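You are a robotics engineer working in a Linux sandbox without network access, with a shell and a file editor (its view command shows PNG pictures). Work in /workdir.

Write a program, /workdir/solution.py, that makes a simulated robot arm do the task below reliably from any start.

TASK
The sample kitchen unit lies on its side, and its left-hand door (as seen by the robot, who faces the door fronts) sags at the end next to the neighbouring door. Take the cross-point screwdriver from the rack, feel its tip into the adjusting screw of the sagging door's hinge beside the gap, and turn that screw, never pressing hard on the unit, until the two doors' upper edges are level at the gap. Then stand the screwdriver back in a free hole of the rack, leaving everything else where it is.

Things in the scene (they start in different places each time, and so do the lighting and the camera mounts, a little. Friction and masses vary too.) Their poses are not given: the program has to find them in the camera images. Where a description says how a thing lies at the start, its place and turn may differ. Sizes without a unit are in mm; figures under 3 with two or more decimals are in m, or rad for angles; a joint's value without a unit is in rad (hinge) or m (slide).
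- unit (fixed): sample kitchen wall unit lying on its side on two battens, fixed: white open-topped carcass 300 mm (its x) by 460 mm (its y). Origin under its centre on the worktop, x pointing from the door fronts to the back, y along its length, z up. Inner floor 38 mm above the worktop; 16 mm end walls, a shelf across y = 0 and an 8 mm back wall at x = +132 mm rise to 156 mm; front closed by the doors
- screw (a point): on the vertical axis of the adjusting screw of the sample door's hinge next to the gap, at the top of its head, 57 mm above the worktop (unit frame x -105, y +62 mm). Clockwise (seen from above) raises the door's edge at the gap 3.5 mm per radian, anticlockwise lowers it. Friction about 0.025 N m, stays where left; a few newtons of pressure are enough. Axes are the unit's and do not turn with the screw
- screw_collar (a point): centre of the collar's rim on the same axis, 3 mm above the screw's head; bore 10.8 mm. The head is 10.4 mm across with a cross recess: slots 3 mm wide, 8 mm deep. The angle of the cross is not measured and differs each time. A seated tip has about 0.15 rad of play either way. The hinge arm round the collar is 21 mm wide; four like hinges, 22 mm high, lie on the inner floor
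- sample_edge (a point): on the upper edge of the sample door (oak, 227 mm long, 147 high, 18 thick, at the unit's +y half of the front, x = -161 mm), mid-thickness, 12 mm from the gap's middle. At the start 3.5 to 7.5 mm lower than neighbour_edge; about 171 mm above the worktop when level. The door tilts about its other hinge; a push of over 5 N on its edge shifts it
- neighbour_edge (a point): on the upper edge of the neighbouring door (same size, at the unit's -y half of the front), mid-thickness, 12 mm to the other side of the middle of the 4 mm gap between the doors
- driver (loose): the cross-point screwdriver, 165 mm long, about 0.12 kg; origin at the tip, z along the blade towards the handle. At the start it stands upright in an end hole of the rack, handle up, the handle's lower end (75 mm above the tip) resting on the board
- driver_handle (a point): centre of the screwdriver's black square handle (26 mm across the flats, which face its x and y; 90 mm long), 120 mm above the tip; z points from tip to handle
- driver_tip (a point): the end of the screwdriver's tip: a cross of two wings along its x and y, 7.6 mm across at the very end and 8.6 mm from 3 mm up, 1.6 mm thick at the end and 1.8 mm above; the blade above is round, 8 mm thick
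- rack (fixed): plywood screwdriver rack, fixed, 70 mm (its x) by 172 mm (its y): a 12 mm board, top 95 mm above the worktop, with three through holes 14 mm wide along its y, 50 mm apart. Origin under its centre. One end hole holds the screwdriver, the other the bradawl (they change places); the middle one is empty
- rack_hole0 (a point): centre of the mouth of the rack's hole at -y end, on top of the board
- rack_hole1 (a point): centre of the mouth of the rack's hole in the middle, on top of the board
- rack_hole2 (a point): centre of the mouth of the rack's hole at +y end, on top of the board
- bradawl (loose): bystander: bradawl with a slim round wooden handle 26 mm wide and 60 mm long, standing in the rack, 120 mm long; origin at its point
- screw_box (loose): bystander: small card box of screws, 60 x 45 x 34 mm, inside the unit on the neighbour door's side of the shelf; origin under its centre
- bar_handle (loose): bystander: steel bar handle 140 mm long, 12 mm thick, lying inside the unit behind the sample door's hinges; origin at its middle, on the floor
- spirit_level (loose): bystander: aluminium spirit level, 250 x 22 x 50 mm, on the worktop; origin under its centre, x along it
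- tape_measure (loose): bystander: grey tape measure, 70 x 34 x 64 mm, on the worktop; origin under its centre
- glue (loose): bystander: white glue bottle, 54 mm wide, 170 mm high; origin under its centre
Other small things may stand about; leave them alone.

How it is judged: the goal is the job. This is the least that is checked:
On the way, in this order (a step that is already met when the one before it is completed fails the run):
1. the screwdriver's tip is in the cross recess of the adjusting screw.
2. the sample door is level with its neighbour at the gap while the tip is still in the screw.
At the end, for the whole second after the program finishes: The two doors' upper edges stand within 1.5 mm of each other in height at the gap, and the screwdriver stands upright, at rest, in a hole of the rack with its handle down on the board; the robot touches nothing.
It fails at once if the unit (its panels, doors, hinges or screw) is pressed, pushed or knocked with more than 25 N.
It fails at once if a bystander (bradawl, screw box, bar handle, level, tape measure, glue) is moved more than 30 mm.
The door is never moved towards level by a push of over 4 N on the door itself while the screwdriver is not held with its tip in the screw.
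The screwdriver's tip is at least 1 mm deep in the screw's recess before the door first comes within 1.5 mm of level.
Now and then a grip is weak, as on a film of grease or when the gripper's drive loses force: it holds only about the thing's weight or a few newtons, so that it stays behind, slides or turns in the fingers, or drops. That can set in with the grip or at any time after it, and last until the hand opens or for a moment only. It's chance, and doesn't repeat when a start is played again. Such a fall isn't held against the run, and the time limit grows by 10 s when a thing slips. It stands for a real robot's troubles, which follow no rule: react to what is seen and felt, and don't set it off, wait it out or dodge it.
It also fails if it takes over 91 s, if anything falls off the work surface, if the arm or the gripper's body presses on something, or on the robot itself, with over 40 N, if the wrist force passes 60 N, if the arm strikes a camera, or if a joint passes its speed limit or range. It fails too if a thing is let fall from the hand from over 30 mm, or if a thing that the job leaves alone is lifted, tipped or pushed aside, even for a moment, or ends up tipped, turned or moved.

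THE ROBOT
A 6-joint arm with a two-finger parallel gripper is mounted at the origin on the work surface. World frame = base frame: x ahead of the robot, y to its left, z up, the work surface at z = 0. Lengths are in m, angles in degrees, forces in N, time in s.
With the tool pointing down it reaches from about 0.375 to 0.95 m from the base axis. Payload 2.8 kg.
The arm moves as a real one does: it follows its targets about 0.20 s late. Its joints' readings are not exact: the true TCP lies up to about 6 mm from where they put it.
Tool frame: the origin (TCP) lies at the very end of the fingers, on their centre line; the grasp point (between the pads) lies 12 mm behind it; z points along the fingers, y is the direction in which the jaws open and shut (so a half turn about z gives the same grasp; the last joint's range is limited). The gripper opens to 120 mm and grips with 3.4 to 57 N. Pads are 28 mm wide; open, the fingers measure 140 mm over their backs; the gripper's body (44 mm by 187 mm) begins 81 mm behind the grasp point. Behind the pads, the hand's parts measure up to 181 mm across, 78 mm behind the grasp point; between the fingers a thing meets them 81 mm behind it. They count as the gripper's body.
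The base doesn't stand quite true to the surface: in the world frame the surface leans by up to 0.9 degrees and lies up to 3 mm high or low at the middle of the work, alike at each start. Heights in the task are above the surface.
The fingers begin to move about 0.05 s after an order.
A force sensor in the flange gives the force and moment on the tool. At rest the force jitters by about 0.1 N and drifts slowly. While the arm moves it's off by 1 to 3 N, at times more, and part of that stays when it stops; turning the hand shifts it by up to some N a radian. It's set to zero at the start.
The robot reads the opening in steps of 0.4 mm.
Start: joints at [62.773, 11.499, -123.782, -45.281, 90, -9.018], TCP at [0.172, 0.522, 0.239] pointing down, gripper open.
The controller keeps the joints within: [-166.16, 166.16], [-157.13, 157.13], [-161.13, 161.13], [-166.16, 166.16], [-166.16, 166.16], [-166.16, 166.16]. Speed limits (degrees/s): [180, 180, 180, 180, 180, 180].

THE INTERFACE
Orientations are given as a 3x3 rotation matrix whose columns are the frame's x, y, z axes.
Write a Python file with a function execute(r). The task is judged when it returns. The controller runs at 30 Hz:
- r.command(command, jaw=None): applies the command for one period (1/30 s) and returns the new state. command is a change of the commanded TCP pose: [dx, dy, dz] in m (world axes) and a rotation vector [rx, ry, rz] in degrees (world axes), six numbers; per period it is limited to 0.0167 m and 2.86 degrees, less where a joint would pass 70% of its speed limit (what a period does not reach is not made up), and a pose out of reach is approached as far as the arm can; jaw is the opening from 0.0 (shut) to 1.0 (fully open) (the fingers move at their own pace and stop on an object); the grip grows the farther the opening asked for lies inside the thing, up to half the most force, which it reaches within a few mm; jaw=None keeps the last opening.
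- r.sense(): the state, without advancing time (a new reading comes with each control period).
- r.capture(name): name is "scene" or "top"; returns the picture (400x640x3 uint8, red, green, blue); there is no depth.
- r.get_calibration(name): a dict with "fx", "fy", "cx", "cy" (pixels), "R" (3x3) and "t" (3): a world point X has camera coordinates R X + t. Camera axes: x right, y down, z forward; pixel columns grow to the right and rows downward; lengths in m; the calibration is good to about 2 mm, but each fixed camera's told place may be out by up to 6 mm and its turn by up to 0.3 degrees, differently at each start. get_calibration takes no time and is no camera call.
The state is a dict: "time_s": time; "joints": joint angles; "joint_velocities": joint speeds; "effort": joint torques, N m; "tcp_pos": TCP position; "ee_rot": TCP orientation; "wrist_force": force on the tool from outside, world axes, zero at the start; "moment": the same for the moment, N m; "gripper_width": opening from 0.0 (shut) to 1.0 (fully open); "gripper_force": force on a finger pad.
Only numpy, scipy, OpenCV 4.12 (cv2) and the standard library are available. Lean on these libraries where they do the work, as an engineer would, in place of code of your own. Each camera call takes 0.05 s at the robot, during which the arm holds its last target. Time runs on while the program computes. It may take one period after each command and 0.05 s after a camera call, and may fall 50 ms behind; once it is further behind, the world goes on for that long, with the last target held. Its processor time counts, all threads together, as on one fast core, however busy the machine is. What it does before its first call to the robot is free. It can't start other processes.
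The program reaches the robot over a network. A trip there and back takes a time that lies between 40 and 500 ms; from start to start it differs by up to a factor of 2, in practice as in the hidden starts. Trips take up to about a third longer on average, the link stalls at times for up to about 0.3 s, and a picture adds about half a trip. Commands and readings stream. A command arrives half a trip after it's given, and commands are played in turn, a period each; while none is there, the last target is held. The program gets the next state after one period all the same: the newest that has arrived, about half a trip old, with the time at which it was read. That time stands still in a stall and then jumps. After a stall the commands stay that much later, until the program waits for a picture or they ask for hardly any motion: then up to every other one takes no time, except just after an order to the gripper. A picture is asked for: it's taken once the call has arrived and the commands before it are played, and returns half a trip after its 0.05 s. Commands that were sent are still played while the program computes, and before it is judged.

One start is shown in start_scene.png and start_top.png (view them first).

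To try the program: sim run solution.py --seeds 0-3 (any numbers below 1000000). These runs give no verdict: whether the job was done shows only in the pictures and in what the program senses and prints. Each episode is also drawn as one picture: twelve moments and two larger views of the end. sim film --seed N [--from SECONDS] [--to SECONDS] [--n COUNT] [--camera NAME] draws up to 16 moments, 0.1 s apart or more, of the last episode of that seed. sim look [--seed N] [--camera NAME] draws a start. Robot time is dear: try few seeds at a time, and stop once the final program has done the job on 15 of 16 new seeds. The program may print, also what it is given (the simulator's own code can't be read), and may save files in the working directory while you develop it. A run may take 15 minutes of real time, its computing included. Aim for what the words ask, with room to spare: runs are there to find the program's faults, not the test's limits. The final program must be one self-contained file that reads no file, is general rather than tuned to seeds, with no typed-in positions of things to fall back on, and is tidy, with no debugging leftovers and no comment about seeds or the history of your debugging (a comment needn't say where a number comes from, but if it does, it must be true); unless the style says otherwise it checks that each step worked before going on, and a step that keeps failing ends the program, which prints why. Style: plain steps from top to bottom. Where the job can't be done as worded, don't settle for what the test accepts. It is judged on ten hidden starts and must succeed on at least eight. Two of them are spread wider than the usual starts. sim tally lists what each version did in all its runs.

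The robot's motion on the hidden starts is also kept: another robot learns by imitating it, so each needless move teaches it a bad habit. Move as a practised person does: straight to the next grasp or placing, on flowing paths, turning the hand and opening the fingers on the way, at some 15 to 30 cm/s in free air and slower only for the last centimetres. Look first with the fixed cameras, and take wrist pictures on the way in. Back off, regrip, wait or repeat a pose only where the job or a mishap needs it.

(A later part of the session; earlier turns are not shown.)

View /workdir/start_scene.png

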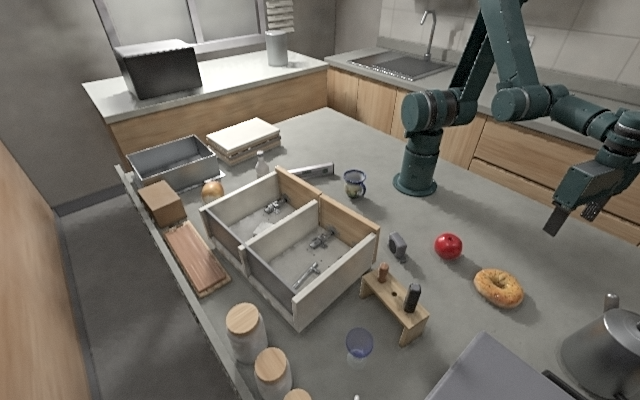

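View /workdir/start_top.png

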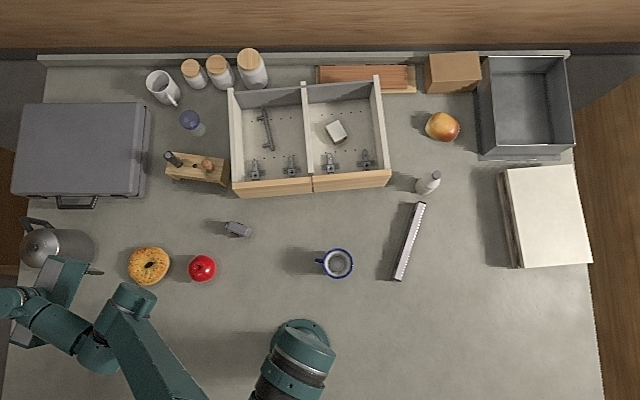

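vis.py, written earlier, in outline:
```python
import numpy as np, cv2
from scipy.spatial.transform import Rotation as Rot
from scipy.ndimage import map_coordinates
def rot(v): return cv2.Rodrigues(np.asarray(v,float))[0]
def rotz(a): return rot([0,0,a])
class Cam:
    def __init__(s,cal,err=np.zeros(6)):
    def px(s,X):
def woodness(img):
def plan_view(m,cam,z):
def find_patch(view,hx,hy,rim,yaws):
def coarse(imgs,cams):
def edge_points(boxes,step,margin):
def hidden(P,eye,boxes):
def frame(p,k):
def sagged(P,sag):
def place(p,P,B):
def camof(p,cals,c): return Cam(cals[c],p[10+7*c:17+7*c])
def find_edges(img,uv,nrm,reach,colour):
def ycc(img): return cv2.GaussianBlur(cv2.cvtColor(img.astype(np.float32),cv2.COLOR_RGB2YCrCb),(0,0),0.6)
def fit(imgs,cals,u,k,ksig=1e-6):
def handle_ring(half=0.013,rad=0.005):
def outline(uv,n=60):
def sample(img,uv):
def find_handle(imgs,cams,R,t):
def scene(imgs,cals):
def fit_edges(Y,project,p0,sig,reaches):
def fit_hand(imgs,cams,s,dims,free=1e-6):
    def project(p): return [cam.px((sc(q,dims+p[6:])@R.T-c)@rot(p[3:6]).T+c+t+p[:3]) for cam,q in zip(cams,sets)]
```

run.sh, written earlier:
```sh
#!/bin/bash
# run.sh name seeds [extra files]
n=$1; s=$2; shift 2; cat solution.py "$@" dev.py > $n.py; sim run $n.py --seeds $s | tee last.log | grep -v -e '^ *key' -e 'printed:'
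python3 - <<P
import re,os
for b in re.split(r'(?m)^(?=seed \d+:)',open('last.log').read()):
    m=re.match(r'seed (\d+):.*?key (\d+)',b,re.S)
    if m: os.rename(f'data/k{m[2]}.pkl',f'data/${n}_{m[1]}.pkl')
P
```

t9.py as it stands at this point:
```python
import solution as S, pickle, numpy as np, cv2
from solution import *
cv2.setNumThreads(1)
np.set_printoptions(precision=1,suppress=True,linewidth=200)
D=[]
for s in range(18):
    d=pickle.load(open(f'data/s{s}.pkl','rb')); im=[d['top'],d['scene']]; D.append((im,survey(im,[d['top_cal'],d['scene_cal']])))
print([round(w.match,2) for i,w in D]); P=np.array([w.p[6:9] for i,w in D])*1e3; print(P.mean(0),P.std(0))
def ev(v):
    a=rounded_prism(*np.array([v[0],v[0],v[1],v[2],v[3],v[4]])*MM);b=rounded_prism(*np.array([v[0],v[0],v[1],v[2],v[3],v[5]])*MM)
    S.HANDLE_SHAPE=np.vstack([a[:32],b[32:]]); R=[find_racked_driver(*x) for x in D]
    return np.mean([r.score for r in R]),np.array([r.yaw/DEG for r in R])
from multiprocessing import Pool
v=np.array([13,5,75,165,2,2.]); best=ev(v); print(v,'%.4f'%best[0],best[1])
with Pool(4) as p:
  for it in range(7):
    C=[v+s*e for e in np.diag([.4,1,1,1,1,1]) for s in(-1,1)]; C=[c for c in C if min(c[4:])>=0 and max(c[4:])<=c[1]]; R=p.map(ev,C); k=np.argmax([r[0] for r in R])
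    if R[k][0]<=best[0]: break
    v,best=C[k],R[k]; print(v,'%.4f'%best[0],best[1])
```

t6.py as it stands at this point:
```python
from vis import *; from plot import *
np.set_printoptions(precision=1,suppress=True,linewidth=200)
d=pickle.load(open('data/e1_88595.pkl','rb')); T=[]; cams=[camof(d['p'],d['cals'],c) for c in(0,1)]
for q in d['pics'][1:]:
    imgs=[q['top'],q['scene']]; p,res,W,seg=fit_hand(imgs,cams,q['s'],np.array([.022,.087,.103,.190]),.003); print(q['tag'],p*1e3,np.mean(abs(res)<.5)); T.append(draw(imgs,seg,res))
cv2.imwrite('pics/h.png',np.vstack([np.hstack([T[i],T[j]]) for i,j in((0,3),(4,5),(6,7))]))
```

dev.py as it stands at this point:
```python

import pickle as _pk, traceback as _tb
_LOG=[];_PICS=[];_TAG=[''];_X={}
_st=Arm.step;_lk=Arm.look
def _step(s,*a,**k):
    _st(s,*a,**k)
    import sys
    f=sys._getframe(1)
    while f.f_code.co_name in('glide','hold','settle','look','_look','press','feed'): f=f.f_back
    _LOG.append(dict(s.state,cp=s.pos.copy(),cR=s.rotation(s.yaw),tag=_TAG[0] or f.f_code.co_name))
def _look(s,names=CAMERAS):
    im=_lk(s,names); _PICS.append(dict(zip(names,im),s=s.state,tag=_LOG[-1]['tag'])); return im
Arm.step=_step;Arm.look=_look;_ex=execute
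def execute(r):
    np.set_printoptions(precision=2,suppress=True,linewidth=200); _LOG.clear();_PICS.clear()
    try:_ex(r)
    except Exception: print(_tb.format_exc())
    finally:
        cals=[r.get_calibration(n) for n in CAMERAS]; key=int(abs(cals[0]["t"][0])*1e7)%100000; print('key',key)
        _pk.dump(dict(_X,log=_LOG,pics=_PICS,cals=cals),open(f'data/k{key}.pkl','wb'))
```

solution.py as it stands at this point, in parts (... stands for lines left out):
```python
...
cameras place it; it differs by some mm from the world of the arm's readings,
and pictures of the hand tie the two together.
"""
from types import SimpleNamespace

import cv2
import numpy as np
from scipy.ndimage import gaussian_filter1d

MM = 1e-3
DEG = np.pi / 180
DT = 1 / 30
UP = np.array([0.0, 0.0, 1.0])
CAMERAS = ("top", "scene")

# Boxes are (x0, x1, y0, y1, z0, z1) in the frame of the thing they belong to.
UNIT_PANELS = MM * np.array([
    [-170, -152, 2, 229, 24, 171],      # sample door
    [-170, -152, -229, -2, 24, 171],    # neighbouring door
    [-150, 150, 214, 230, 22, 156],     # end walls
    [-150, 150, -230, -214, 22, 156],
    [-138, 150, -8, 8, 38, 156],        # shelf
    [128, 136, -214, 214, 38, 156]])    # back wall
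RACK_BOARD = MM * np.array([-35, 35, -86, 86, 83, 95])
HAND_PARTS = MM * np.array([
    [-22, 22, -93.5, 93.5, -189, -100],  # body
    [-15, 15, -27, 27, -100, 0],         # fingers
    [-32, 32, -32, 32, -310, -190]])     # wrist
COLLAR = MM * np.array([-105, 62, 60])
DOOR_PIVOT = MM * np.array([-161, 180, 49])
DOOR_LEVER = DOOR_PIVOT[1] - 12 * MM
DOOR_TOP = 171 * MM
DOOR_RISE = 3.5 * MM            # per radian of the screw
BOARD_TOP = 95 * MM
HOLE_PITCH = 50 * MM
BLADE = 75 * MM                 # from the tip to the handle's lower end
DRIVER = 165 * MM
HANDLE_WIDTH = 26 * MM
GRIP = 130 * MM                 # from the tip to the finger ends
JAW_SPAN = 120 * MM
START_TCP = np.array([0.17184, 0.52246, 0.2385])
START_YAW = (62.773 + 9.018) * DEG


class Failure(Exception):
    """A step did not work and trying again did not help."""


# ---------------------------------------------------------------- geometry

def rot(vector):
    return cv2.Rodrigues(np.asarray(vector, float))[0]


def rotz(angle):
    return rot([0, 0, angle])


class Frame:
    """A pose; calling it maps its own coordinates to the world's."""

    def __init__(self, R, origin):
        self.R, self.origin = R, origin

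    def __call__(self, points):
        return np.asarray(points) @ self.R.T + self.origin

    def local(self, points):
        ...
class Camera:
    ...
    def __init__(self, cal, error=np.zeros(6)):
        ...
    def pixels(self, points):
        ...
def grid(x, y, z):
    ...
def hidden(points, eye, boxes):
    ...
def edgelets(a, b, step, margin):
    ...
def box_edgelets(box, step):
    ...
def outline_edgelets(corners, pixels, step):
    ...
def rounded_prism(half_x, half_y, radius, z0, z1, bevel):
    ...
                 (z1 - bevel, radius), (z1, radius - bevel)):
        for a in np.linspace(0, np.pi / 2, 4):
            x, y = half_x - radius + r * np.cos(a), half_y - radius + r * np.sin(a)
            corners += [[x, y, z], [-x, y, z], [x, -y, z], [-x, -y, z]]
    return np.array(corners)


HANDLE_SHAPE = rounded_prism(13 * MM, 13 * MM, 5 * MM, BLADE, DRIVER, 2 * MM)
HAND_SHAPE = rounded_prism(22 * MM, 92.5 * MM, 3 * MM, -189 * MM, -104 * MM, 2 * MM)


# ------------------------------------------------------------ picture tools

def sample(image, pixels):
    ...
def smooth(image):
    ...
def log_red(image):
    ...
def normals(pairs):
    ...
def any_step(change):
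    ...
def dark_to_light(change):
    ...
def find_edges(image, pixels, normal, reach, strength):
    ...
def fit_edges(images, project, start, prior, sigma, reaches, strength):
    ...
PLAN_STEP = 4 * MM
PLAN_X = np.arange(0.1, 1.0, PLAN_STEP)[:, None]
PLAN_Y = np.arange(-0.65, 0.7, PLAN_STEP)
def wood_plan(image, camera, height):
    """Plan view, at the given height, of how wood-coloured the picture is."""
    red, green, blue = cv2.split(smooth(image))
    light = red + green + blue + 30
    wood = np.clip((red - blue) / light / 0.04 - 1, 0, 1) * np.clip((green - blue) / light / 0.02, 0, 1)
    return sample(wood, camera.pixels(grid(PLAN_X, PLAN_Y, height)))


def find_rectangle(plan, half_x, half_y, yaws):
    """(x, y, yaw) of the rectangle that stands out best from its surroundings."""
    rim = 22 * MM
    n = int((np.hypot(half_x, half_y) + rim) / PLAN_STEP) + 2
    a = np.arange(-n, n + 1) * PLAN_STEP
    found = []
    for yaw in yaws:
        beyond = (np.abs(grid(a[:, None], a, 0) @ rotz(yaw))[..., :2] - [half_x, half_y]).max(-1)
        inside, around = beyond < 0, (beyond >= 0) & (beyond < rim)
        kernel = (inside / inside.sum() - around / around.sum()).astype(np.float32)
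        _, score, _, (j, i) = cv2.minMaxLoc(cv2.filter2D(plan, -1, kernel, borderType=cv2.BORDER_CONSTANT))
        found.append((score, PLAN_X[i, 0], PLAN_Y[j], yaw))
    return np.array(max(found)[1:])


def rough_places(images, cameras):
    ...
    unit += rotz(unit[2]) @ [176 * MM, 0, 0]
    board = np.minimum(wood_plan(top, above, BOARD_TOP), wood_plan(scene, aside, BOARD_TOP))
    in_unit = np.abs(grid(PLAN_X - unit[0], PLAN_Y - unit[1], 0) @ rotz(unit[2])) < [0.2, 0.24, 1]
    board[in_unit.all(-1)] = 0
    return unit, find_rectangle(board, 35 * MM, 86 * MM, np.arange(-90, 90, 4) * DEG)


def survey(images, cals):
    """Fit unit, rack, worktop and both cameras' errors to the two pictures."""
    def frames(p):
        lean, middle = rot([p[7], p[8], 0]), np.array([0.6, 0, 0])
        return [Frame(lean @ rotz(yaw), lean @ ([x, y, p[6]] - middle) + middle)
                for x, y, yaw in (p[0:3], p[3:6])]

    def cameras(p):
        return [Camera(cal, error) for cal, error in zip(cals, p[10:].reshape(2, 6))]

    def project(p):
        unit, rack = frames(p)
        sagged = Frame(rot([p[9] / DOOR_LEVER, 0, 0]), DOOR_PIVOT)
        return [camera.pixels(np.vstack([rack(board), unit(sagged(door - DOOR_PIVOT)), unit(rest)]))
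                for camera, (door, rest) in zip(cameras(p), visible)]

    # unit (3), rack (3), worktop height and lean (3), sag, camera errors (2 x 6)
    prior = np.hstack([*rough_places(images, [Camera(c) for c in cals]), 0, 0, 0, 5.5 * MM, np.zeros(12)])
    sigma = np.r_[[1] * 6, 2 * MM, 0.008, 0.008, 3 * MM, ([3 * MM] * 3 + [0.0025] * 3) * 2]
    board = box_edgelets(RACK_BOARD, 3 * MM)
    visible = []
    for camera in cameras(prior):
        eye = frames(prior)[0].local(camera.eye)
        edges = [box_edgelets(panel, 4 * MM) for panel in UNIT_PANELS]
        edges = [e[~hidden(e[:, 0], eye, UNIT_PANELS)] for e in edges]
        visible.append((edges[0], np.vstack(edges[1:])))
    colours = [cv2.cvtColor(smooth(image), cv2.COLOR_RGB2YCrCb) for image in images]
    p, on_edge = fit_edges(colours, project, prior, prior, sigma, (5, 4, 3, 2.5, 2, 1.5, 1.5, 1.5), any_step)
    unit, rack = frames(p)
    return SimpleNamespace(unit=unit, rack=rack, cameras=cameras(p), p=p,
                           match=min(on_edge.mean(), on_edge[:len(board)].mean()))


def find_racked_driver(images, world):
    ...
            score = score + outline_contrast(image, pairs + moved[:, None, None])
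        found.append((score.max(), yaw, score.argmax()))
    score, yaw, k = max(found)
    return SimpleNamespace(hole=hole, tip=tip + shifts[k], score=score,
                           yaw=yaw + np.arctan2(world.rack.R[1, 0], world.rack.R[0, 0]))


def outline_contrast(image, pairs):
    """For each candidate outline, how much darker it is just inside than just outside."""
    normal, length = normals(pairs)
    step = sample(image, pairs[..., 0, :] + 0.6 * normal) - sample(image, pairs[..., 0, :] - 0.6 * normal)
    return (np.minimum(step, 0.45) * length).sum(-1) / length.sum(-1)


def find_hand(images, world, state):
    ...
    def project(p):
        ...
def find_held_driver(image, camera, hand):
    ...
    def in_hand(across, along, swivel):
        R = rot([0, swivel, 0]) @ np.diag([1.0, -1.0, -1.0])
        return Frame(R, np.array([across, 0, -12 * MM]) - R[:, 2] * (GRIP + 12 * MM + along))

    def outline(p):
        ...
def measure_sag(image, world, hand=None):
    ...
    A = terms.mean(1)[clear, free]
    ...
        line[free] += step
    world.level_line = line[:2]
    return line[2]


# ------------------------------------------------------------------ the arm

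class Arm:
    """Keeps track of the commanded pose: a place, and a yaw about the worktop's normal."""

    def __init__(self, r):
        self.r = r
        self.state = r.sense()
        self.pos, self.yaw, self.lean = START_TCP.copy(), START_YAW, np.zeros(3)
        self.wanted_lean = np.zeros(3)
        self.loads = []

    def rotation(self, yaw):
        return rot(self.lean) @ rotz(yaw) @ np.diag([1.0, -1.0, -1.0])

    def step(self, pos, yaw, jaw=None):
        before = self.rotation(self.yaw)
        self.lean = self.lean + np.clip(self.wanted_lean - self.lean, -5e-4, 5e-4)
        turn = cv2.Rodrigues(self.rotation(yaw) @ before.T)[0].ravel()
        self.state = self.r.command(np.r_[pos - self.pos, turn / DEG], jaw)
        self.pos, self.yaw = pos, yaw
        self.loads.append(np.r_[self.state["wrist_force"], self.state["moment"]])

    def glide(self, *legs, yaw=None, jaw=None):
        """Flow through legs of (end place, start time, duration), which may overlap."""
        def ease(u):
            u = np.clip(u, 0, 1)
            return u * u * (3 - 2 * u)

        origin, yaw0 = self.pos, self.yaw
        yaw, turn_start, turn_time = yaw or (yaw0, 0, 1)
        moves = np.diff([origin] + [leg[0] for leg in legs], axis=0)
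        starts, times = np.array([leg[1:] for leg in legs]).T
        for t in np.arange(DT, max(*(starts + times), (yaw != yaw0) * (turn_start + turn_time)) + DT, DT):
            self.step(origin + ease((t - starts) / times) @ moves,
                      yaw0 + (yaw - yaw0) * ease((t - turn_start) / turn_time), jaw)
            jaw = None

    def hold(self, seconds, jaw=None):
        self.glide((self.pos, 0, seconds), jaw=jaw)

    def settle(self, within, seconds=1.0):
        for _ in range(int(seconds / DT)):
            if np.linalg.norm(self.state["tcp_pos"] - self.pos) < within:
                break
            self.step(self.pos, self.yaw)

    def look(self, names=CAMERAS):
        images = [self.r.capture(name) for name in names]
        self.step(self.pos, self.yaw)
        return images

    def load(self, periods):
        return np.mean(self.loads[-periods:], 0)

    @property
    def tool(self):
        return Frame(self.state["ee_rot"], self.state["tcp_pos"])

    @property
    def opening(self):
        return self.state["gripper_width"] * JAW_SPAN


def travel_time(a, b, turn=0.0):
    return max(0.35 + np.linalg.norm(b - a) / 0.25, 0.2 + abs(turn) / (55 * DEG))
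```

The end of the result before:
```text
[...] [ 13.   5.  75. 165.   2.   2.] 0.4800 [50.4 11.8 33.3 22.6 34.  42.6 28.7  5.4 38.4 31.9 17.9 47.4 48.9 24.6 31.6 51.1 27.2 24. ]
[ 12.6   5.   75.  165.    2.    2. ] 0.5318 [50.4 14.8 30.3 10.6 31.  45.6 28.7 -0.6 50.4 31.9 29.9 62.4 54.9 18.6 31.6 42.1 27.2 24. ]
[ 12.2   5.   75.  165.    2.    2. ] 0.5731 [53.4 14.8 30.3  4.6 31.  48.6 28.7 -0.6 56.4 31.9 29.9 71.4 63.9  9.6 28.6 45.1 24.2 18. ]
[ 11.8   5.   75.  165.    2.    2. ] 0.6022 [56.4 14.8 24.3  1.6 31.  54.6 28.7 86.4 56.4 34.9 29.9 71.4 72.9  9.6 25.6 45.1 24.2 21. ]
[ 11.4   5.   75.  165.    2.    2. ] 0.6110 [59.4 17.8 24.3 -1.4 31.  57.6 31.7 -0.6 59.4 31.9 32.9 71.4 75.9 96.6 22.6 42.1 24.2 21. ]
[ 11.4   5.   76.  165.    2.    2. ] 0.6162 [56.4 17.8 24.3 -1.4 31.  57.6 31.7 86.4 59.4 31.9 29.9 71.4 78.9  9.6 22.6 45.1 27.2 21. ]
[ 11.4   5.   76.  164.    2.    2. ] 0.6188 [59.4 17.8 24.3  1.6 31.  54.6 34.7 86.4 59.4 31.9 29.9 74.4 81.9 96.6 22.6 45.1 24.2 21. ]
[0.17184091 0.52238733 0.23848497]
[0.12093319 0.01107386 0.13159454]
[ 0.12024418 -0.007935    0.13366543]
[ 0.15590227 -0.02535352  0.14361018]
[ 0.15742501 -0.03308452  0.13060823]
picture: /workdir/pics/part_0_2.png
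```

```bash
cd /workdir; sed -i 's/v=np.array(\[13,5,75,165,2,2.\])/v=np.array([11.2,3,76,164,2,2.])/; s/^for s in range(18)/for s in range(17)/' t9.py; OMP_NUM_THREADS=1 timeout 900 python3 t9.py | tail -n +3
cat > t10.py <<'E'
from solution import *; import pickle; from vis import draw
np.set_printoptions(precision=1,suppress=True,linewidth=200)
T=[]
for s in(12,17,5,10):
    d=pickle.load(open(f'data/s{s}.pkl','rb')); im=[d['top'],d['scene']]; w=survey(im,[d['top_cal'],d['scene_cal']]); e=box_edgelets(RACK_BOARD,3*MM)
    T.append(draw(im,[c.pixels(w.rack(e)) for c in w.cameras],np.zeros(999),size=(400,400)))
A=np.vstack([np.hstack(T[:2]),np.hstack(T[2:])]); T=[]
for f,ks in(('e1_88595',(4,5,7,8)),('e2_0',(2,-1)),('e2_1',(2,)),('e2_2',(2,))):
  d=pickle.load(open(f'data/{f}.pkl','rb')); q=d['pics'][0]; w=survey([q['top'],q['scene']],d['cals']); c=w.cameras[1]
  for k in ks:
    q=d['pics'][k]; h=find_hand([q['top'],q['scene']],w,q['s']); z=-h.R[:,2]; x=np.cross(z,c.eye-h.origin); x/=np.linalg.norm(x)
    im=sample(q['scene'],c.pixels(h.origin+np.arange(-100,100)[None,:,None]*x/3e3+np.arange(150,-450,-1)[:,None,None]*z/3e3))[...,::-1].copy(); im[::20,[61,139]]=(0,0,255); im[[150,315,540],::5]=(0,255,0); T.append(im)
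cv2.imwrite('pics/h.png',np.vstack([A,np.hstack(T)]))
E
python3 t10.py
```

View /workdir/pics/h.png

```text
[ 11.2   3.   76.  164.    2.    2. ] 0.6448 [56.4 20.8 24.3  1.6 31.  54.6 34.7 86.4 59.4 31.9 29.9 71.4 75.9 96.6 22.6 45.1 27.2]
[ 11.2   4.   76.  164.    2.    2. ] 0.6499 [59.4 20.8 21.3 -1.4 31.  51.6 34.7 86.4 59.4 31.9 29.9 71.4 81.9 96.6 22.6 45.1 24.2]
```

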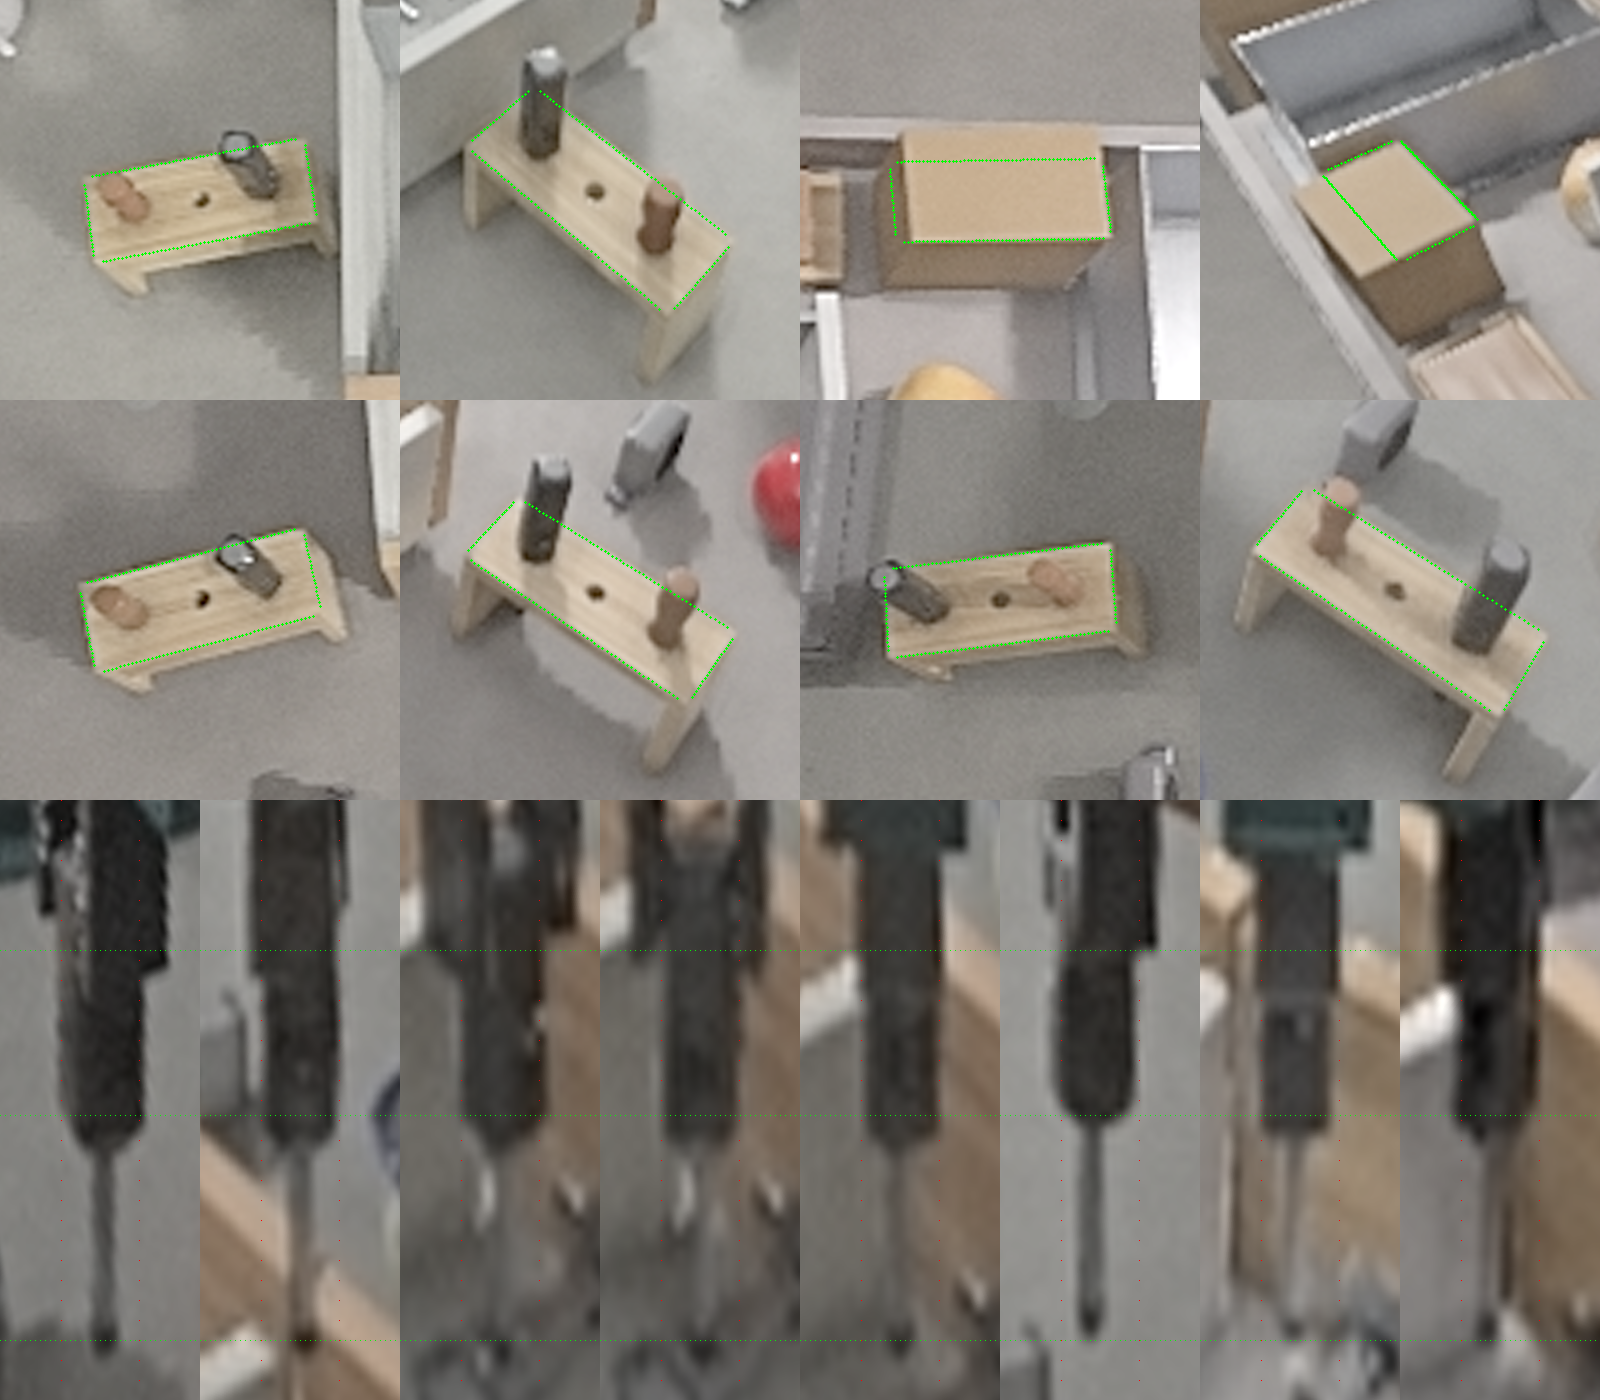

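```bash
cd /workdir; python3 - <<'E'
s=open('solution.py').read()
def rep(a,b):
    global s
    assert s.count(a)==1,a
    s=s.replace(a,b)
def between(a,b,new):
    global s
    i=s.index(a); j=s.index(b,i) if b else len(s); s=s[:i]+new+s[j:]
rep("HANDLE_SHAPE = rounded_prism(13 * MM, 13 * MM, 5 * MM, BLADE, DRIVER, 2 * MM)","# The handle and the gripper's body as their outlines show in the pictures.\nHANDLE_SHAPE = rounded_prism(11.3 * MM, 11.3 * MM, 4 * MM, 76 * MM, 164 * MM, 2 * MM)")
rep("GRIP = 130 * MM ","GRIP = 120 * MM ")
rep("[0.17184, 0.52246, 0.2385]","[0.17194, 0.52245, 0.23857]")
rep('''did not help."""
''','''did not help."""


class Setback(Exception):
    """The work at the screw must begin again, with a fresh grip."""
''')
between("def find_rectangle","def survey",'''def dark_plan(image, camera, height):
    """Plan view of how much darker the picture is than what lies round about."""
    red = log_red(image)
    dark = np.clip((cv2.blur(red, (31, 31)) - cv2.blur(red, (3, 3))) / 0.4, 0, 1)
    return sample(dark, camera.pixels(grid(PLAN_X, PLAN_Y, height)))


def find_rectangle(plan, half_x, half_y, yaws, bonus=lambda yaw: 0):
    """(x, y, yaw) of the rectangle that stands out best from its surroundings."""
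    rim = 22 * MM
    n = int((np.hypot(half_x, half_y) + rim) / PLAN_STEP) + 2
    a = np.arange(-n, n + 1) * PLAN_STEP
    found = []
    for yaw in yaws:
        beyond = (np.abs(grid(a[:, None], a, 0) @ rotz(yaw))[..., :2] - [half_x, half_y]).max(-1)
        inside, around = beyond < 0, (beyond >= 0) & (beyond < rim)
        kernel = (inside / inside.sum() - around / around.sum()).astype(np.float32)
        scores = cv2.filter2D(plan, -1, kernel, borderType=cv2.BORDER_CONSTANT) + bonus(yaw)
        _, score, _, (j, i) = cv2.minMaxLoc(scores)
        found.append((score, PLAN_X[i, 0], PLAN_Y[j], yaw))
    return np.array(max(found)[1:])


def rough_places(images, cameras):
    """(x, y, yaw) of the unit and of the rack, from their wooden parts."""
    top, scene = zip(images, cameras)
    doors = wood_plan(*top, DOOR_TOP) * cv2.dilate(wood_plan(*scene, 0.14), np.ones((9, 9)))
    unit = find_rectangle(doors, 25 * MM, 229 * MM, np.arange(-48, 49, 2) * DEG)
    unit += rotz(unit[2]) @ [176 * MM, 0, 0]

    board = np.minimum(wood_plan(*top, BOARD_TOP), wood_plan(*scene, BOARD_TOP))
    in_unit = np.abs(grid(PLAN_X - unit[0], PLAN_Y - unit[1], 0) @ rotz(unit[2])) < [0.2, 0.24, 1]
    board[in_unit.all(-1)] = 0
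    black = np.mean([dark_plan(*view, BOARD_TOP + h * MM) for view in (top, scene) for h in (10, 30, 50)], 0)
    black = cv2.dilate(black, np.ones((3, 3)))

    def handle_at_an_end(yaw):
        hole = rotz(yaw)[:2, 1] * HOLE_PITCH / PLAN_STEP
        return 0.4 * np.maximum(shift(black, hole, order=0), shift(black, -hole, order=0))

    return unit, find_rectangle(board, 35 * MM, 86 * MM, np.arange(-90, 90, 4) * DEG, handle_at_an_end)


''')
rep("import gaussian_filter1d","import gaussian_filter1d, shift")
between("class Arm:",None,'''class Arm:
    """Keeps track of the commanded pose: a place, a yaw, and a small lean of the yaw axis."""

    def __init__(self, r):
        self.r = r
        self.state = r.sense()
        self.pos, self.yaw, self.lean = START_TCP, START_YAW, np.zeros(3)
        self.tip = None     # of the held screwdriver, in the tool frame
        self.loads = []

    @property
    def tool(self):
        return Frame(self.state["ee_rot"], self.state["tcp_pos"])

    @property
    def opening(self):
        return self.state["gripper_width"] * JAW_SPAN

    def is_empty(self):
        return self.opening < HANDLE_WIDTH - 4 * MM

    def load(self, periods):
        """Mean wrist force and moment over the last periods."""
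        return np.mean(self.loads[-periods:], 0)

    def rotation(self, yaw=None, lean=None):
        yaw = self.yaw if yaw is None else yaw
        lean = self.lean if lean is None else lean
        return rot(lean) @ rotz(yaw) @ POINT_DOWN

    def tip_to(self, place, yaw=None, lean=None):
        """Where the TCP must be for the tip to be at the given place."""
        return place - self.rotation(yaw, lean) @ self.tip

    def step(self, pos, yaw, lean, opening=None):
        turn = cv2.Rodrigues(self.rotation(yaw, lean) @ self.rotation().T)[0].ravel()
        jaw = None if opening is None else opening / JAW_SPAN
        self.state = self.r.command(np.r_[pos - self.pos, turn / DEG], jaw)
        self.pos, self.yaw, self.lean = pos, yaw, lean
        self.loads.append(np.r_[self.state["wrist_force"], self.state["moment"]])

    def glide(self, *legs, turn=None, lean=None, opening=None, stop=lambda: False):
        """Flow through overlapping legs; each leg, like the turn, is (goal, start time, duration).

        Returns whether the end was reached before stop() came true.
        """
        def ease(u):
            u = np.clip(u, 0, 1)
            return u * u * (3 - 2 * u)

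        pos0, yaw0, lean0 = self.pos, self.yaw, self.lean
        yaw, turn_start, turn_time = turn or (yaw0, 0, DT)
        lean = lean0 if lean is None else lean
        moves = np.diff([pos0] + [leg[0] for leg in legs], axis=0)
        starts, times = np.array([leg[1:] for leg in legs]).T
        end = max(*(starts + times), turn_start + turn_time)
        for t in np.arange(DT, end + DT, DT):
            self.step(pos0 + ease((t - starts) / times) @ moves,
                      yaw0 + (yaw - yaw0) * ease((t - turn_start) / turn_time),
                      lean0 + (lean - lean0) * ease(t / end), opening)
            opening = None
            if stop():
                return False
        return True

    def wait(self, done, seconds, opening=None):
        self.glide((self.pos, 0, seconds), opening=opening, stop=done)

    def settle(self, within):
        self.wait(lambda: np.linalg.norm(self.tool.origin - self.pos) < within, 1.2)

    def look(self, names=CAMERAS):
        images = [self.r.capture(name) for name in names]
        self.step(self.pos, self.yaw, self.lean)
        return images


def travel_time(a, b, turn):
    return max(0.35 + np.linalg.norm(b - a) / 0.25, 0.2 + abs(turn) / (55 * DEG))


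class Feeler:
    """Brings the tip down on a hole's mouth, leans on it lightly and yields sideways."""

    def __init__(self, arm, mouth, up, lead, lean=None):
        self.arm, self.mouth, self.up, self.lead = arm, mouth, up, lead
        self.aside = np.zeros(3)
        self.searched = 0.0
        self.push = 0.0
        above = arm.tip_to(mouth + max(-self.depth, 15 * MM) * up, lean=lean)
        near = arm.tip_to(mouth + 5 * MM * up, lean=lean)
        aiming = 0.25 + np.linalg.norm(above - arm.pos) / 0.05
        if lean is not None:
            arm.glide((above, 0, aiming), lean=lean)
        arm.glide((above, 0, aiming), (near, aiming - 0.25, 0.6))
        arm.glide((near - lead * up, 0, 0.25))
        arm.settle(lead + MM)
        self.zero = np.median(arm.loads[-15:], 0)

    @property
    def depth(self):
        return (self.mouth - self.arm.tool(self.arm.tip)) @ self.up

    def spiral(self):
        """Slide one period further along a widening spiral."""
        def point(length):
            angle = np.sqrt(4 * np.pi * length / SEARCH_PITCH)
            return rotz(angle)[:, 0] * angle * SEARCH_PITCH / (2 * np.pi)

        self.aside += point(self.searched + SEARCH_SPEED * DT) - point(self.searched)
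        self.searched += SEARCH_SPEED * DT

    def press(self, turn=0.0):
        """One period. The target leads the measured tip, so a late reading can't run it on."""
        arm = self.arm
        if arm.is_empty():
            raise Failure("the screwdriver has fallen from the hand")
        load = arm.load(2) - self.zero
        self.push = load[2]
        side = np.array([-load[4], load[3], 0]) / WRIST_TO_TIP
        side -= side / max(np.linalg.norm(side) / SIDE_FORCE, 1)
        self.aside += side * 0.3 * MM * DT
        lead = self.lead * np.clip(1 - self.push / PRESSURE, 0, 1)
        lead -= 0.25 * MM * max(self.push - 1.5 * PRESSURE, 0)
        place = self.mouth + self.aside + side * 0.2 * MM - (self.depth + lead) * self.up
        arm.step(arm.tip_to(place, arm.yaw + turn), arm.yaw + turn, arm.lean)

    def sink(self, depth):
        """Go down until something bears the tool or the depth is reached."""
        borne = 0
        for _ in range(int(8 / DT)):
            self.press()
            borne = borne + 1 if self.push > PRESSURE / 2 else 0
            if borne >= 4 or self.depth > depth:
                return


# ---------------------------------------------------------------- the steps

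def look_around(arm):
    cals = [arm.r.get_calibration(name) for name in CAMERAS]
    for _ in range(TRIES):
        images = arm.look()
        world = survey(images, cals)
        world.driver = find_racked_driver(images, world)
        print('survey', world.p[:6], 'match %.2f score %.2f' % (world.match, world.driver.score))  #DBG
        if world.match > 0.6 and world.driver.score > 0.3:
            world.up = world.unit.R[:, 2]
            world.lean = np.cross(UP, world.up)
            print(f"the door sags {measure_sag(images[1], world) / MM:.1f} mm")
            return world
    raise Failure("can't make out the unit, the rack and the screwdriver")


def reach_for_driver(arm, world):
    """Come in above the handle and see there how far the arm's readings are off."""
    world.grip_yaw = (world.driver.yaw - START_YAW) % (90 * DEG) + START_YAW
    above = world.driver.tip + (DRIVER + 20 * MM) * world.up
    time = travel_time(arm.pos, above, world.grip_yaw - arm.yaw)
    arm.glide((above + 35 * MM * world.up, 0, time), (above, time - 0.6, 0.7),
              turn=(world.grip_yaw, 0, time), lean=world.lean, opening=OPEN)
    arm.settle(3 * MM)
    hand = find_hand(arm.look(), world, arm.state)
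    world.rack_error = hand.origin - arm.tool.origin
    print('rack hand', hand.p*1e3, '%.2f' % hand.match)  #DBG


def let_go(arm):
    arm.wait(lambda: arm.opening > OPEN - 15 * MM, 1.5, opening=OPEN)


def grip_driver(arm, world):
    """Close on the handle; a wide grip has caught its corners, a weak one is taken again."""
    place = world.driver.tip - world.rack_error + GRIP * world.up
    above = place + world.up * ((arm.pos - place) @ world.up)
    arm.glide((above, 0, 0.3), (place, 0, 0.65), lean=world.lean)
    arm.settle(2 * MM)
    for _ in range(TRIES + 1):
        arm.wait(lambda: arm.state["gripper_force"] > FIRM_GRIP, 1.2, opening=0.0)
        arm.wait(arm.is_empty, 0.1)
        print('grip t %.1f width %.1f force %.1f' % (arm.state['time_s'], arm.opening*1e3, arm.state['gripper_force']))  #DBG
        askew = arm.opening > HANDLE_WIDTH + 5 * MM
        if not (askew or arm.is_empty()) and arm.state["gripper_force"] > FIRM_GRIP:
            arm.tip = GRIP * UP
            return
        let_go(arm)
        if askew:
            arm.glide((place, 0, 0.8), turn=(arm.yaw - 25 * DEG, 0, 0.6))
    raise Failure("can't get a firm, square grip on the screwdriver")


def carry(arm, world, mouth, yaw):
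    """Draw the screwdriver out, swing it over the unit's walls and stop above a hole.

    Returns whether it is still in the hand.
    """
    goal = arm.tip_to(mouth + HOVER * world.up, yaw)
    height = world.unit.origin[2] + DOOR_TOP + 30 * MM + arm.tip[2]
    high_start, high_goal = (p + (height - p[2]) * world.up for p in (arm.pos, goal))
    time = travel_time(high_start, high_goal, yaw - arm.yaw)
    if arm.glide((high_start, 0, 1.2), (high_goal, 0.75, time), (goal, time + 0.45, 0.85),
                 turn=(yaw, 0.75, time), stop=arm.is_empty):
        arm.settle(3 * MM)
    return not arm.is_empty()


def check_still_racked(arm, world):
    """After the handle slid from the fingers: go back above it if it stands in its hole."""
    above = world.driver.tip - world.rack_error + (DRIVER + 70 * MM) * world.up
    arm.glide((above, 0, travel_time(arm.pos, above, 0)), opening=OPEN)
    arm.settle(3 * MM)
    image, = arm.look(["scene"])
    if not stands_in_rack(image, world):
        raise Failure("the screwdriver has fallen from the hand")


def fetch_driver(arm, world):
    """Grip the screwdriver and bring it above the screw, the wrist wound back for the turn."""
    collar = world.unit(COLLAR)
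    view = world.cameras[1].eye - collar
    yaw = min(np.arctan2(view[1], view[0]) + 90 * DEG, np.arctan2(collar[1], collar[0]) + 140 * DEG)
    for _ in range(TRIES):
        grip_driver(arm, world)
        if carry(arm, world, collar - world.rack_error, yaw):
            return
        check_still_racked(arm, world)
    raise Failure("the screwdriver keeps sliding from the fingers")


def seat_tip(arm, world):
    """Aim by eye, then twist, and slide about if need be, until the tip drops into the cross."""
    images = arm.look()
    hand = find_hand(images, world, arm.state)
    held = find_held_driver(images[1], world.cameras[1], hand)
    print('screw hand', hand.p*1e3, '%.2f' % hand.match, 'held', held.p*1e3, '%.2f %.2f' % (held.match, held.score))  #DBG
    if np.linalg.norm(held.origin - arm.tip) > 8 * MM:
        arm.tip = held.origin
        raise Setback("the screwdriver has shifted in the fingers")
    arm.tip = held.origin
    world.screw_error = hand(arm.tip) - arm.tool(arm.tip)

    feeler = Feeler(arm, world.unit(COLLAR) - world.screw_error, world.up, lead=1.6 * MM)
    feeler.sink(SEATED)
    print('touch t %.1f' % arm.state['time_s'], (arm.tool(arm.tip)-feeler.mouth)*1e3); _X.update(c=feeler.mouth,tip=arm.tip)  #DBG
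    first_yaw, way = arm.yaw, -1
    level, twisted = feeler.depth, 0.0
    deadline = arm.state["time_s"] + SEARCH_TIME
    while feeler.depth < SEATED:
        if arm.state["time_s"] > deadline:
            raise Setback("can't feel the screw's recess")
        if feeler.depth > level + 1.5 * MM:
            level, twisted = feeler.depth, 0.0
        bearing = np.clip(feeler.push - 1, 0, 1)    # neither twist nor slide while dropping
        if bearing > 0.5 and (feeler.depth < 1.2 * MM or twisted > TWIST):
            feeler.spiral()
        if not first_yaw - TWIST < arm.yaw < first_yaw:
            way = -1 if arm.yaw >= first_yaw else 1
        twisted += bearing * TWIST_RATE * DT
        feeler.press(way * bearing * TWIST_RATE * DT)
    print('seated t %.1f' % arm.state['time_s'], (arm.tool(arm.tip)-feeler.mouth)*1e3, 'yaw %.0f way %d searched %.1f' % ((arm.yaw-first_yaw)/DEG, way, feeler.searched*1e3))  #DBG
    return feeler, way


def level_door(arm, world, feeler, way):
    """Turn the screw by what the door still sags, until the camera shows it level."""
    before = None
    for _ in range(TRIES + 2):
        image, = arm.look(["scene"])
        hand = Frame(arm.tool.R, arm.tool.origin + world.screw_error)
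        sag = measure_sag(image, world, hand)
        held = find_held_driver(image, world.cameras[1], hand)
        print('t %.1f sag %.2f' % (arm.state['time_s'], sag*1e3), (arm.tool(arm.tip)-feeler.mouth)*1e3, 'held', held.p*1e3, '%.2f' % held.score, 'yaw %.0f' % (arm.yaw/DEG))  #DBG
        if abs(sag) < LEVEL:
            print(f"the doors are level to {abs(sag) / MM:.1f} mm")
            return
        slid = arm.tip[2] - held.origin[2]
        if slid > 4 * MM and feeler.depth - slid < 5 * MM:
            raise Setback("the screwdriver slid up in the fingers instead of entering the screw")
        if before is not None and abs(before) > 1.5 * MM and abs(sag - before) < 0.3 * MM:
            raise Setback("the door does not follow the screwdriver")
        turn = -sag / DOOR_RISE
        if turn * way < 0:
            way = -way
            turn += way * PLAY
        if abs(arm.state["joints"][5] * DEG - turn) > WRIST_RANGE:
            raise Setback("the wrist has no turn left")
        periods = int((0.25 + abs(turn) / TURN_RATE) / DT)
        for share in np.diff(-np.cos(np.linspace(0, np.pi, periods + 1)) / 2).tolist() + [0] * 6:
            feeler.press(turn * share)
            if feeler.depth > TOO_DEEP:
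                raise Setback("nothing bears the tip")
        before = sag
    raise Setback("the door won't come level")


def rack_driver(arm, world):
    """Stand the screwdriver in the hole it came from and open the fingers."""
    mouth = world.driver.hole - world.rack_error
    yaw = min(world.grip_yaw, world.grip_yaw - np.pi, key=lambda y: abs(y - arm.yaw))
    if not carry(arm, world, mouth, yaw):
        raise Failure("the screwdriver has fallen from the hand")
    for _ in range(TRIES):
        image, = arm.look(["scene"])
        hand = Frame(arm.tool.R, arm.tool.origin + world.rack_error)
        held = find_held_driver(image, world.cameras[1], hand)
        print('rack t %.1f held' % arm.state['time_s'], held.p*1e3, '%.2f %.2f' % (held.match, held.score))  #DBG
        arm.tip = held.origin
        slant = np.cross(hand.R @ held.R[:, 2], world.up)
        lean = arm.lean + slant if np.linalg.norm(slant) > 2 * DEG else None
        feeler = Feeler(arm, mouth, world.up, lead=4 * MM, lean=lean)
        deadline = arm.state["time_s"] + SEARCH_TIME / 2
        while feeler.depth < 5 * MM and arm.state["time_s"] < deadline:
            if feeler.push > PRESSURE / 2:
                feeler.spiral()
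            feeler.press()
        if feeler.depth >= 5 * MM:
            arm.glide((arm.tip_to(mouth + feeler.aside - (BLADE - 4 * MM) * world.up), 0, 0.8),
                      stop=lambda: arm.load(2)[2] - feeler.zero[2] > 2 * PRESSURE)
            arm.wait(lambda: feeler.depth > BLADE - 8 * MM or arm.load(2)[2] - feeler.zero[2] > PRESSURE, 1.0)
            feeler.sink(BLADE + 4 * MM)
            print('set down t %.1f' % arm.state['time_s'], (arm.tool(arm.tip)-mouth)*1e3, 'searched %.1f' % (feeler.searched*1e3), arm.load(2)-feeler.zero)  #DBG
            if feeler.depth > BLADE - 8 * MM:
                let_go(arm)
                return
        arm.glide((arm.tip_to(mouth + HOVER * world.up), 0, 0.8))
        arm.settle(2 * MM)
    raise Failure("can't get the screwdriver into the rack")


def withdraw(arm, world):
    arm.glide((arm.pos + 0.12 * world.up, 0, 0.8))
    arm.settle(10 * MM)
    image, = arm.look(["scene"])
    if not stands_in_rack(image, world):
        raise Failure("the screwdriver is not standing in the rack")


def execute(r):
    arm = Arm(r)
    try:
        world = look_around(arm)
        reach_for_driver(arm, world)
        for _ in range(TRIES):
            fetch_driver(arm, world)
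            try:
                feeler, way = seat_tip(arm, world)
                level_door(arm, world, feeler, way)
                trouble = None
            except Setback as setback:
                trouble = str(setback)
                print(trouble)
            rack_driver(arm, world)
            if not trouble:
                break
        withdraw(arm, world)
        if trouble:
            raise Failure(trouble)
        print("done")
    except Failure as failure:
        print("stopped:", failure)
''')
rep('''def outline_contrast''','''def stands_in_rack(image, world):
    """Whether the scene camera shows the black handle upright on the board, at its hole."""
    camera = world.cameras[1]
    corners = Frame(world.rack.R, world.driver.hole - BLADE * world.up)(HANDLE_SHAPE)
    a = np.arange(-4, 5) * MM
    shifts = grid(a[:, None], a, 0).reshape(-1, 1, 1, 3)
    outlines = outline_edgelets(corners, camera.pixels(corners), 3 * MM) + shifts
    print('stands %.2f' % outline_contrast(log_red(image), camera.pixels(outlines)).max())  #DBG
    return outline_contrast(log_red(image), camera.pixels(outlines)).max() > 0.12


def outline_contrast''')
rep("rot([0, swivel, 0]) @ np.diag([1.0, -1.0, -1.0])","rot([0, swivel, 0]) @ POINT_DOWN")
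rep("CAMERAS = (","POINT_DOWN = np.diag([1.0, -1.0, -1.0])\nCAMERAS = (")
rep('''9.018) * DEG
''','''9.018) * DEG
WRIST_RANGE = 160 * DEG
WRIST_TO_TIP = 0.34

OPEN = 56 * MM
FIRM_GRIP = 20.0                # N on a pad
HOVER = 35 * MM                 # of the tip above a hole, for the pictures
PRESSURE = 4.0                  # N along the blade
SIDE_FORCE = 1.2                # N across the blade, beyond which the hand yields
SEATED = 7.5 * MM               # below the collar's rim; the recess spans 3 to 11 mm
TOO_DEEP = 17 * MM
PLAY = 0.25                     # of the tip in the recess, taken up when the turn reverses
TWIST = 115 * DEG
TWIST_RATE = 45 * DEG
TURN_RATE = 52 * DEG
SEARCH_PITCH = 2 * MM
SEARCH_SPEED = 5 * MM
SEARCH_TIME = 18.0
LEVEL = 0.5 * MM
TRIES = 3
''')
open('solution.py','w').write(s)
d=open('dev.py').read().replace("'hold','settle'","'wait','settle'"); open('dev.py','w').write(d)
E
cat > t11.py <<'E'
from solution import *; import pickle,time
for s in range(18):
    d=pickle.load(open(f'data/s{s}.pkl','rb'))
    for x in('','2'):
        t=time.process_time();im=[d['top'+x],d['scene'+x]]; w=survey(im,[d['top_cal'],d['scene_cal']]); r=find_racked_driver(im,w); print(s,'%.2f %.2f yaw %.0f t %.2f'%(w.match,r.score,r.yaw/DEG,time.process_time()-t),end=' | ')
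    print()
E
python3 t11.py; ./run.sh v 1-4
```

```text
0 0.93 0.59 yaw 56 t 1.26 | 0 0.92 0.59 yaw 59 t 1.19 | 
1 0.92 0.68 yaw 18 t 1.12 | 1 0.92 0.68 yaw 21 t 1.11 | 
2 0.91 0.65 yaw 21 t 1.14 | 2 0.92 0.65 yaw 21 t 1.20 | 
3 0.91 0.64 yaw 2 t 1.22 | 3 0.91 0.64 yaw 2 t 1.25 | 
4 0.92 0.66 yaw 31 t 1.23 | 4 0.92 0.66 yaw 31 t 1.24 | 
5 0.86 0.71 yaw 55 t 1.14 | 5 0.86 0.71 yaw 55 t 1.09 | 
6 0.90 0.62 yaw 35 t 1.21 | 6 0.90 0.62 yaw 35 t 1.22 | 
7 0.91 0.74 yaw 86 t 1.29 | 7 0.89 0.75 yaw 86 t 1.22 | 
8 0.91 0.64 yaw 59 t 1.14 | 8 0.91 0.64 yaw 62 t 1.19 | 
9 0.92 0.69 yaw 32 t 1.22 | 9 0.92 0.69 yaw 32 t 1.21 | 
10 0.87 0.53 yaw 33 t 1.20 | 10 0.87 0.53 yaw 33 t 1.21 | 
11 0.92 0.74 yaw 71 t 1.36 | 11 0.92 0.74 yaw 71 t 1.29 | 
12 0.80 0.61 yaw 79 t 1.15 | 12 0.79 0.61 yaw 79 t 1.22 | 
13 0.89 0.68 yaw 97 t 1.18 | 13 0.88 0.68 yaw 97 t 1.21 | 
14 0.90 0.60 yaw 23 t 1.17 | 14 0.90 0.60 yaw 23 t 1.21 | 
15 0.88 0.65 yaw 45 t 1.26 | 15 0.89 0.63 yaw 48 t 1.26 | 
16 0.88 0.61 yaw 27 t 1.24 | 16 0.89 0.61 yaw 27 t 1.27 | 
17 0.90 0.59 yaw 35 t 1.19 | 17 0.91 0.60 yaw 36 t 1.26 | 
seed 1: ran (63.19 s, 0.86 s of it while the program computed)
  peaks (forces smoothed over 0.04 s; joint_speed as a share of its limit): {'wrist_N': 13.51, 'joint_speed': 0.54}
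    survey [ 0.65 -0.01  0.26  0.53  0.37 -0.16] match 0.92 score 0.68
    the door sags 5.7 mm
    rack hand [0.35 5.05 1.9  0.68 0.08 0.27] 0.72
    grip t 5.3 width 25.8 force 28.2
    screw hand [1.88 4.64 1.45 0.04 0.04 2.73] 0.91 held [-1.64  0.46  0.25] 1.00 0.34
    touch t 12.2 [ 0.18 -0.54 -2.65]
    seated t 14.2 [-1.09  0.37 -7.53] yaw -89 way -1 searched 0.0
    t 14.5 sag 5.59 [-1.27  0.49 -8.42] held [ -4.71  -0.16 -70.1 ] 0.29 yaw 49
    t 16.9 sag 5.69 [  0.15   0.45 -13.4 ] held [ -1.88 -10.29   0.01] 0.35 yaw -43
    the screwdriver slid up in the fingers instead of entering the screw
    rack t 20.6 held [  1.19 -12.37 -70.08] 1.00 0.36
    set down t 31.3 [ -2.67   3.61 -72.97] searched 36.2 [-2.47 -2.4   8.37 -0.53  0.6  -0.02]
    grip t 32.9 width 25.8 force 28.4
    screw hand [ 1.9   4.46  1.37 -0.07 -0.14  2.31] 0.91 held [-0.33  0.63 -0.21] 1.00 0.40
    touch t 41.5 [ 0.87 -0.13 -0.23]
    seated t 46.9 [-2.31 -1.85 -7.65] yaw -18 way 1 searched 19.8
    t 47.1 sag 5.51 [-1.24 -2.65 -9.22] held [-0.06 -0.64 -0.35] 0.40 yaw 120
    t 49.8 sag 0.43 [ -1.08  -2.25 -11.  ] held [-0.55 -0.68 -0.21] 0.40 yaw 15
    the doors are level to 0.4 mm
    rack t 53.6 held [  1.73  -1.05 -69.26] 0.91 0.42
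    set down t 60.2 [ -1.64   1.21 -73.61] searched 14.2 [-2.51 -1.67  8.18 -0.36  0.53 -0.01]
    stands 0.29
    done
seed 2: ran (27.54 s, 0.72 s of it while the program computed)
  peaks (forces smoothed over 0.04 s; joint_speed as a share of its limit): {'wrist_N': 29.25, 'joint_speed': 0.39}
    survey [ 0.57 -0.17 -0.05  0.52  0.31  0.06] match 0.92 score 0.65
    the door sags 5.6 mm
    rack hand [2.41 3.56 2.32 0.07 0.05 3.53] 0.75
    grip t 5.7 width 25.8 force 28.3
    screw hand [ 3.89  3.19  1.96 -0.55 -0.69  3.24] 0.82 held [-2.14 -0.68 -0.1 ] 0.88 0.34
    touch t 12.3 [ 0.77 -0.38 -1.44]
    seated t 14.5 [-1.72 -0.86 -7.53] yaw -74 way -1 searched 0.0
    t 14.8 sag 5.12 [-1.9  -0.95 -8.93] held [-4.62  3.89 -0.2 ] 0.34 yaw 54
    t 17.2 sag -0.36 [-1.35 -0.59 -9.33] held [-0.09  0.41 -0.22] 0.33 yaw -30
    the doors are level to 0.4 mm
    rack t 21.0 held [-0.78 -0.62  0.16] 0.88 0.41
    set down t 24.6 [  0.09   0.59 -74.05] searched 0.0 [-10.94  -3.32  18.66  -1.04   3.01   0.01]
    stands 0.25
    done
seed 3: ran (64.06 s, 0.88 s of it while the program computed)
  peaks (forces smoothed over 0.04 s; joint_speed as a share of its limit): {'wrist_N': 11.69, 'joint_speed': 0.52}
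    survey [ 0.6  -0.08  0.13  0.58  0.33 -0.13] match 0.91 score 0.63
    the door sags 6.5 mm
    rack hand [ 2.02  2.67  1.11 -0.48  0.14  5.32] 0.81
    grip t 5.8 width 25.8 force 28.4
    screw hand [ 4.58  1.37  1.97 -1.22 -1.11  3.23] 0.74 held [-4.1  -1.39 69.16] 0.95 0.33
    touch t 12.1 [ 1.42 -0.39  2.31]
    seated t 23.8 [ 3.89 -5.77 -7.56] yaw -6 way 1 searched 50.7
    t 24.1 sag 6.42 [ 3.95 -5.74 -8.02] held [   7.72   -0.45 -209.17] 0.29 yaw 130
    t 27.1 sag 5.56 [  5.62 -11.25 -11.5 ] held [-1.81 -2.44  0.02] 0.38 yaw 10
    nothing bears the tip
    rack t 33.2 held [-2.27 -2.27 70.19] 0.82 0.40
    set down t 37.1 [  0.68   0.52 -71.82] searched 0.0 [-1.49 -0.77  6.79 -0.23  0.53  0.02]
    grip t 38.7 width 25.8 force 28.4
    screw hand [ 4.58  1.39  2.04 -1.25 -1.14  3.57] 0.74 held [ 1.96 -0.22  0.28] 0.86 0.32
    touch t 48.1 [ 0.42  0.02 -1.91]
    seated t 51.1 [ 0.05 -0.48 -7.52] yaw -100 way -1 searched 0.0
    t 51.4 sag 2.78 [-0.06 -0.69 -7.85] held [-3.89  4.54  0.08] 0.26 yaw 36
    t 53.0 sag -0.50 [-0.03 -1.77 -9.66] held [ 1.64 -1.28  0.03] 0.32 yaw -10
    the doors are level to 0.5 mm
    rack t 57.0 held [-1.81 -1.96 70.38] 0.90 0.39
    set down t 61.0 [ -0.11   1.25 -71.82] searched 0.8 [-3.54 -2.18  8.64 -0.43  0.97  0.04]
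    stands 0.27
    done
seed 4: ran (28.17 s, 0.78 s of it while the program computed)
  peaks (forces smoothed over 0.04 s; joint_speed as a share of its limit): {'wrist_N': 32.93, 'joint_speed': 0.55}
    survey [ 0.62 -0.08 -0.05  0.51  0.32  0.02] match 0.91 score 0.66
    the door sags 4.7 mm
    rack hand [-0.56  2.31  1.07 -0.81 -0.44  5.65] 0.70
    grip t 5.8 width 26.2 force 28.2
    screw hand [ 1.58  2.39  1.91 -0.68 -1.    2.6 ] 0.91 held [ 0.35 -1.36  0.17] 1.00 0.27
    touch t 11.7 [ 0.66 -0.07  0.05]
    seated t 15.2 [ 1.79 -0.81 -7.55] yaw -107 way 1 searched 8.0
    t 15.5 sag 1.88 [ 2.09 -0.62 -7.6 ] held [-3.22  2.04  0.34] 0.28 yaw 31
    t 17.1 sag -0.60 [ 1.75 -1.74 -7.63] held [-1.46  0.47  0.22] 0.29 yaw -14
    t 18.2 sag 0.16 [ 2.09 -0.52 -7.61] held [-0.68  0.09 -0.22] 0.31 yaw 10
    the doors are level to 0.2 mm
    rack t 21.6 held [-1.61 -0.17  0.28] 1.00 0.38
    set down t 25.2 [  0.22   0.35 -74.59] searched 0.0 [-16.15  -4.92  24.85  -1.42   4.23   0.01]
    stands 0.23
    done
seed 1 drawn, picture: /workdir/pics/film_26_1.png
seed 2 drawn, picture: /workdir/pics/film_26_2.png
seed 3 drawn, picture: /workdir/pics/film_26_3.png
seed 4 drawn, picture: /workdir/pics/film_26_4.png
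4 run
```

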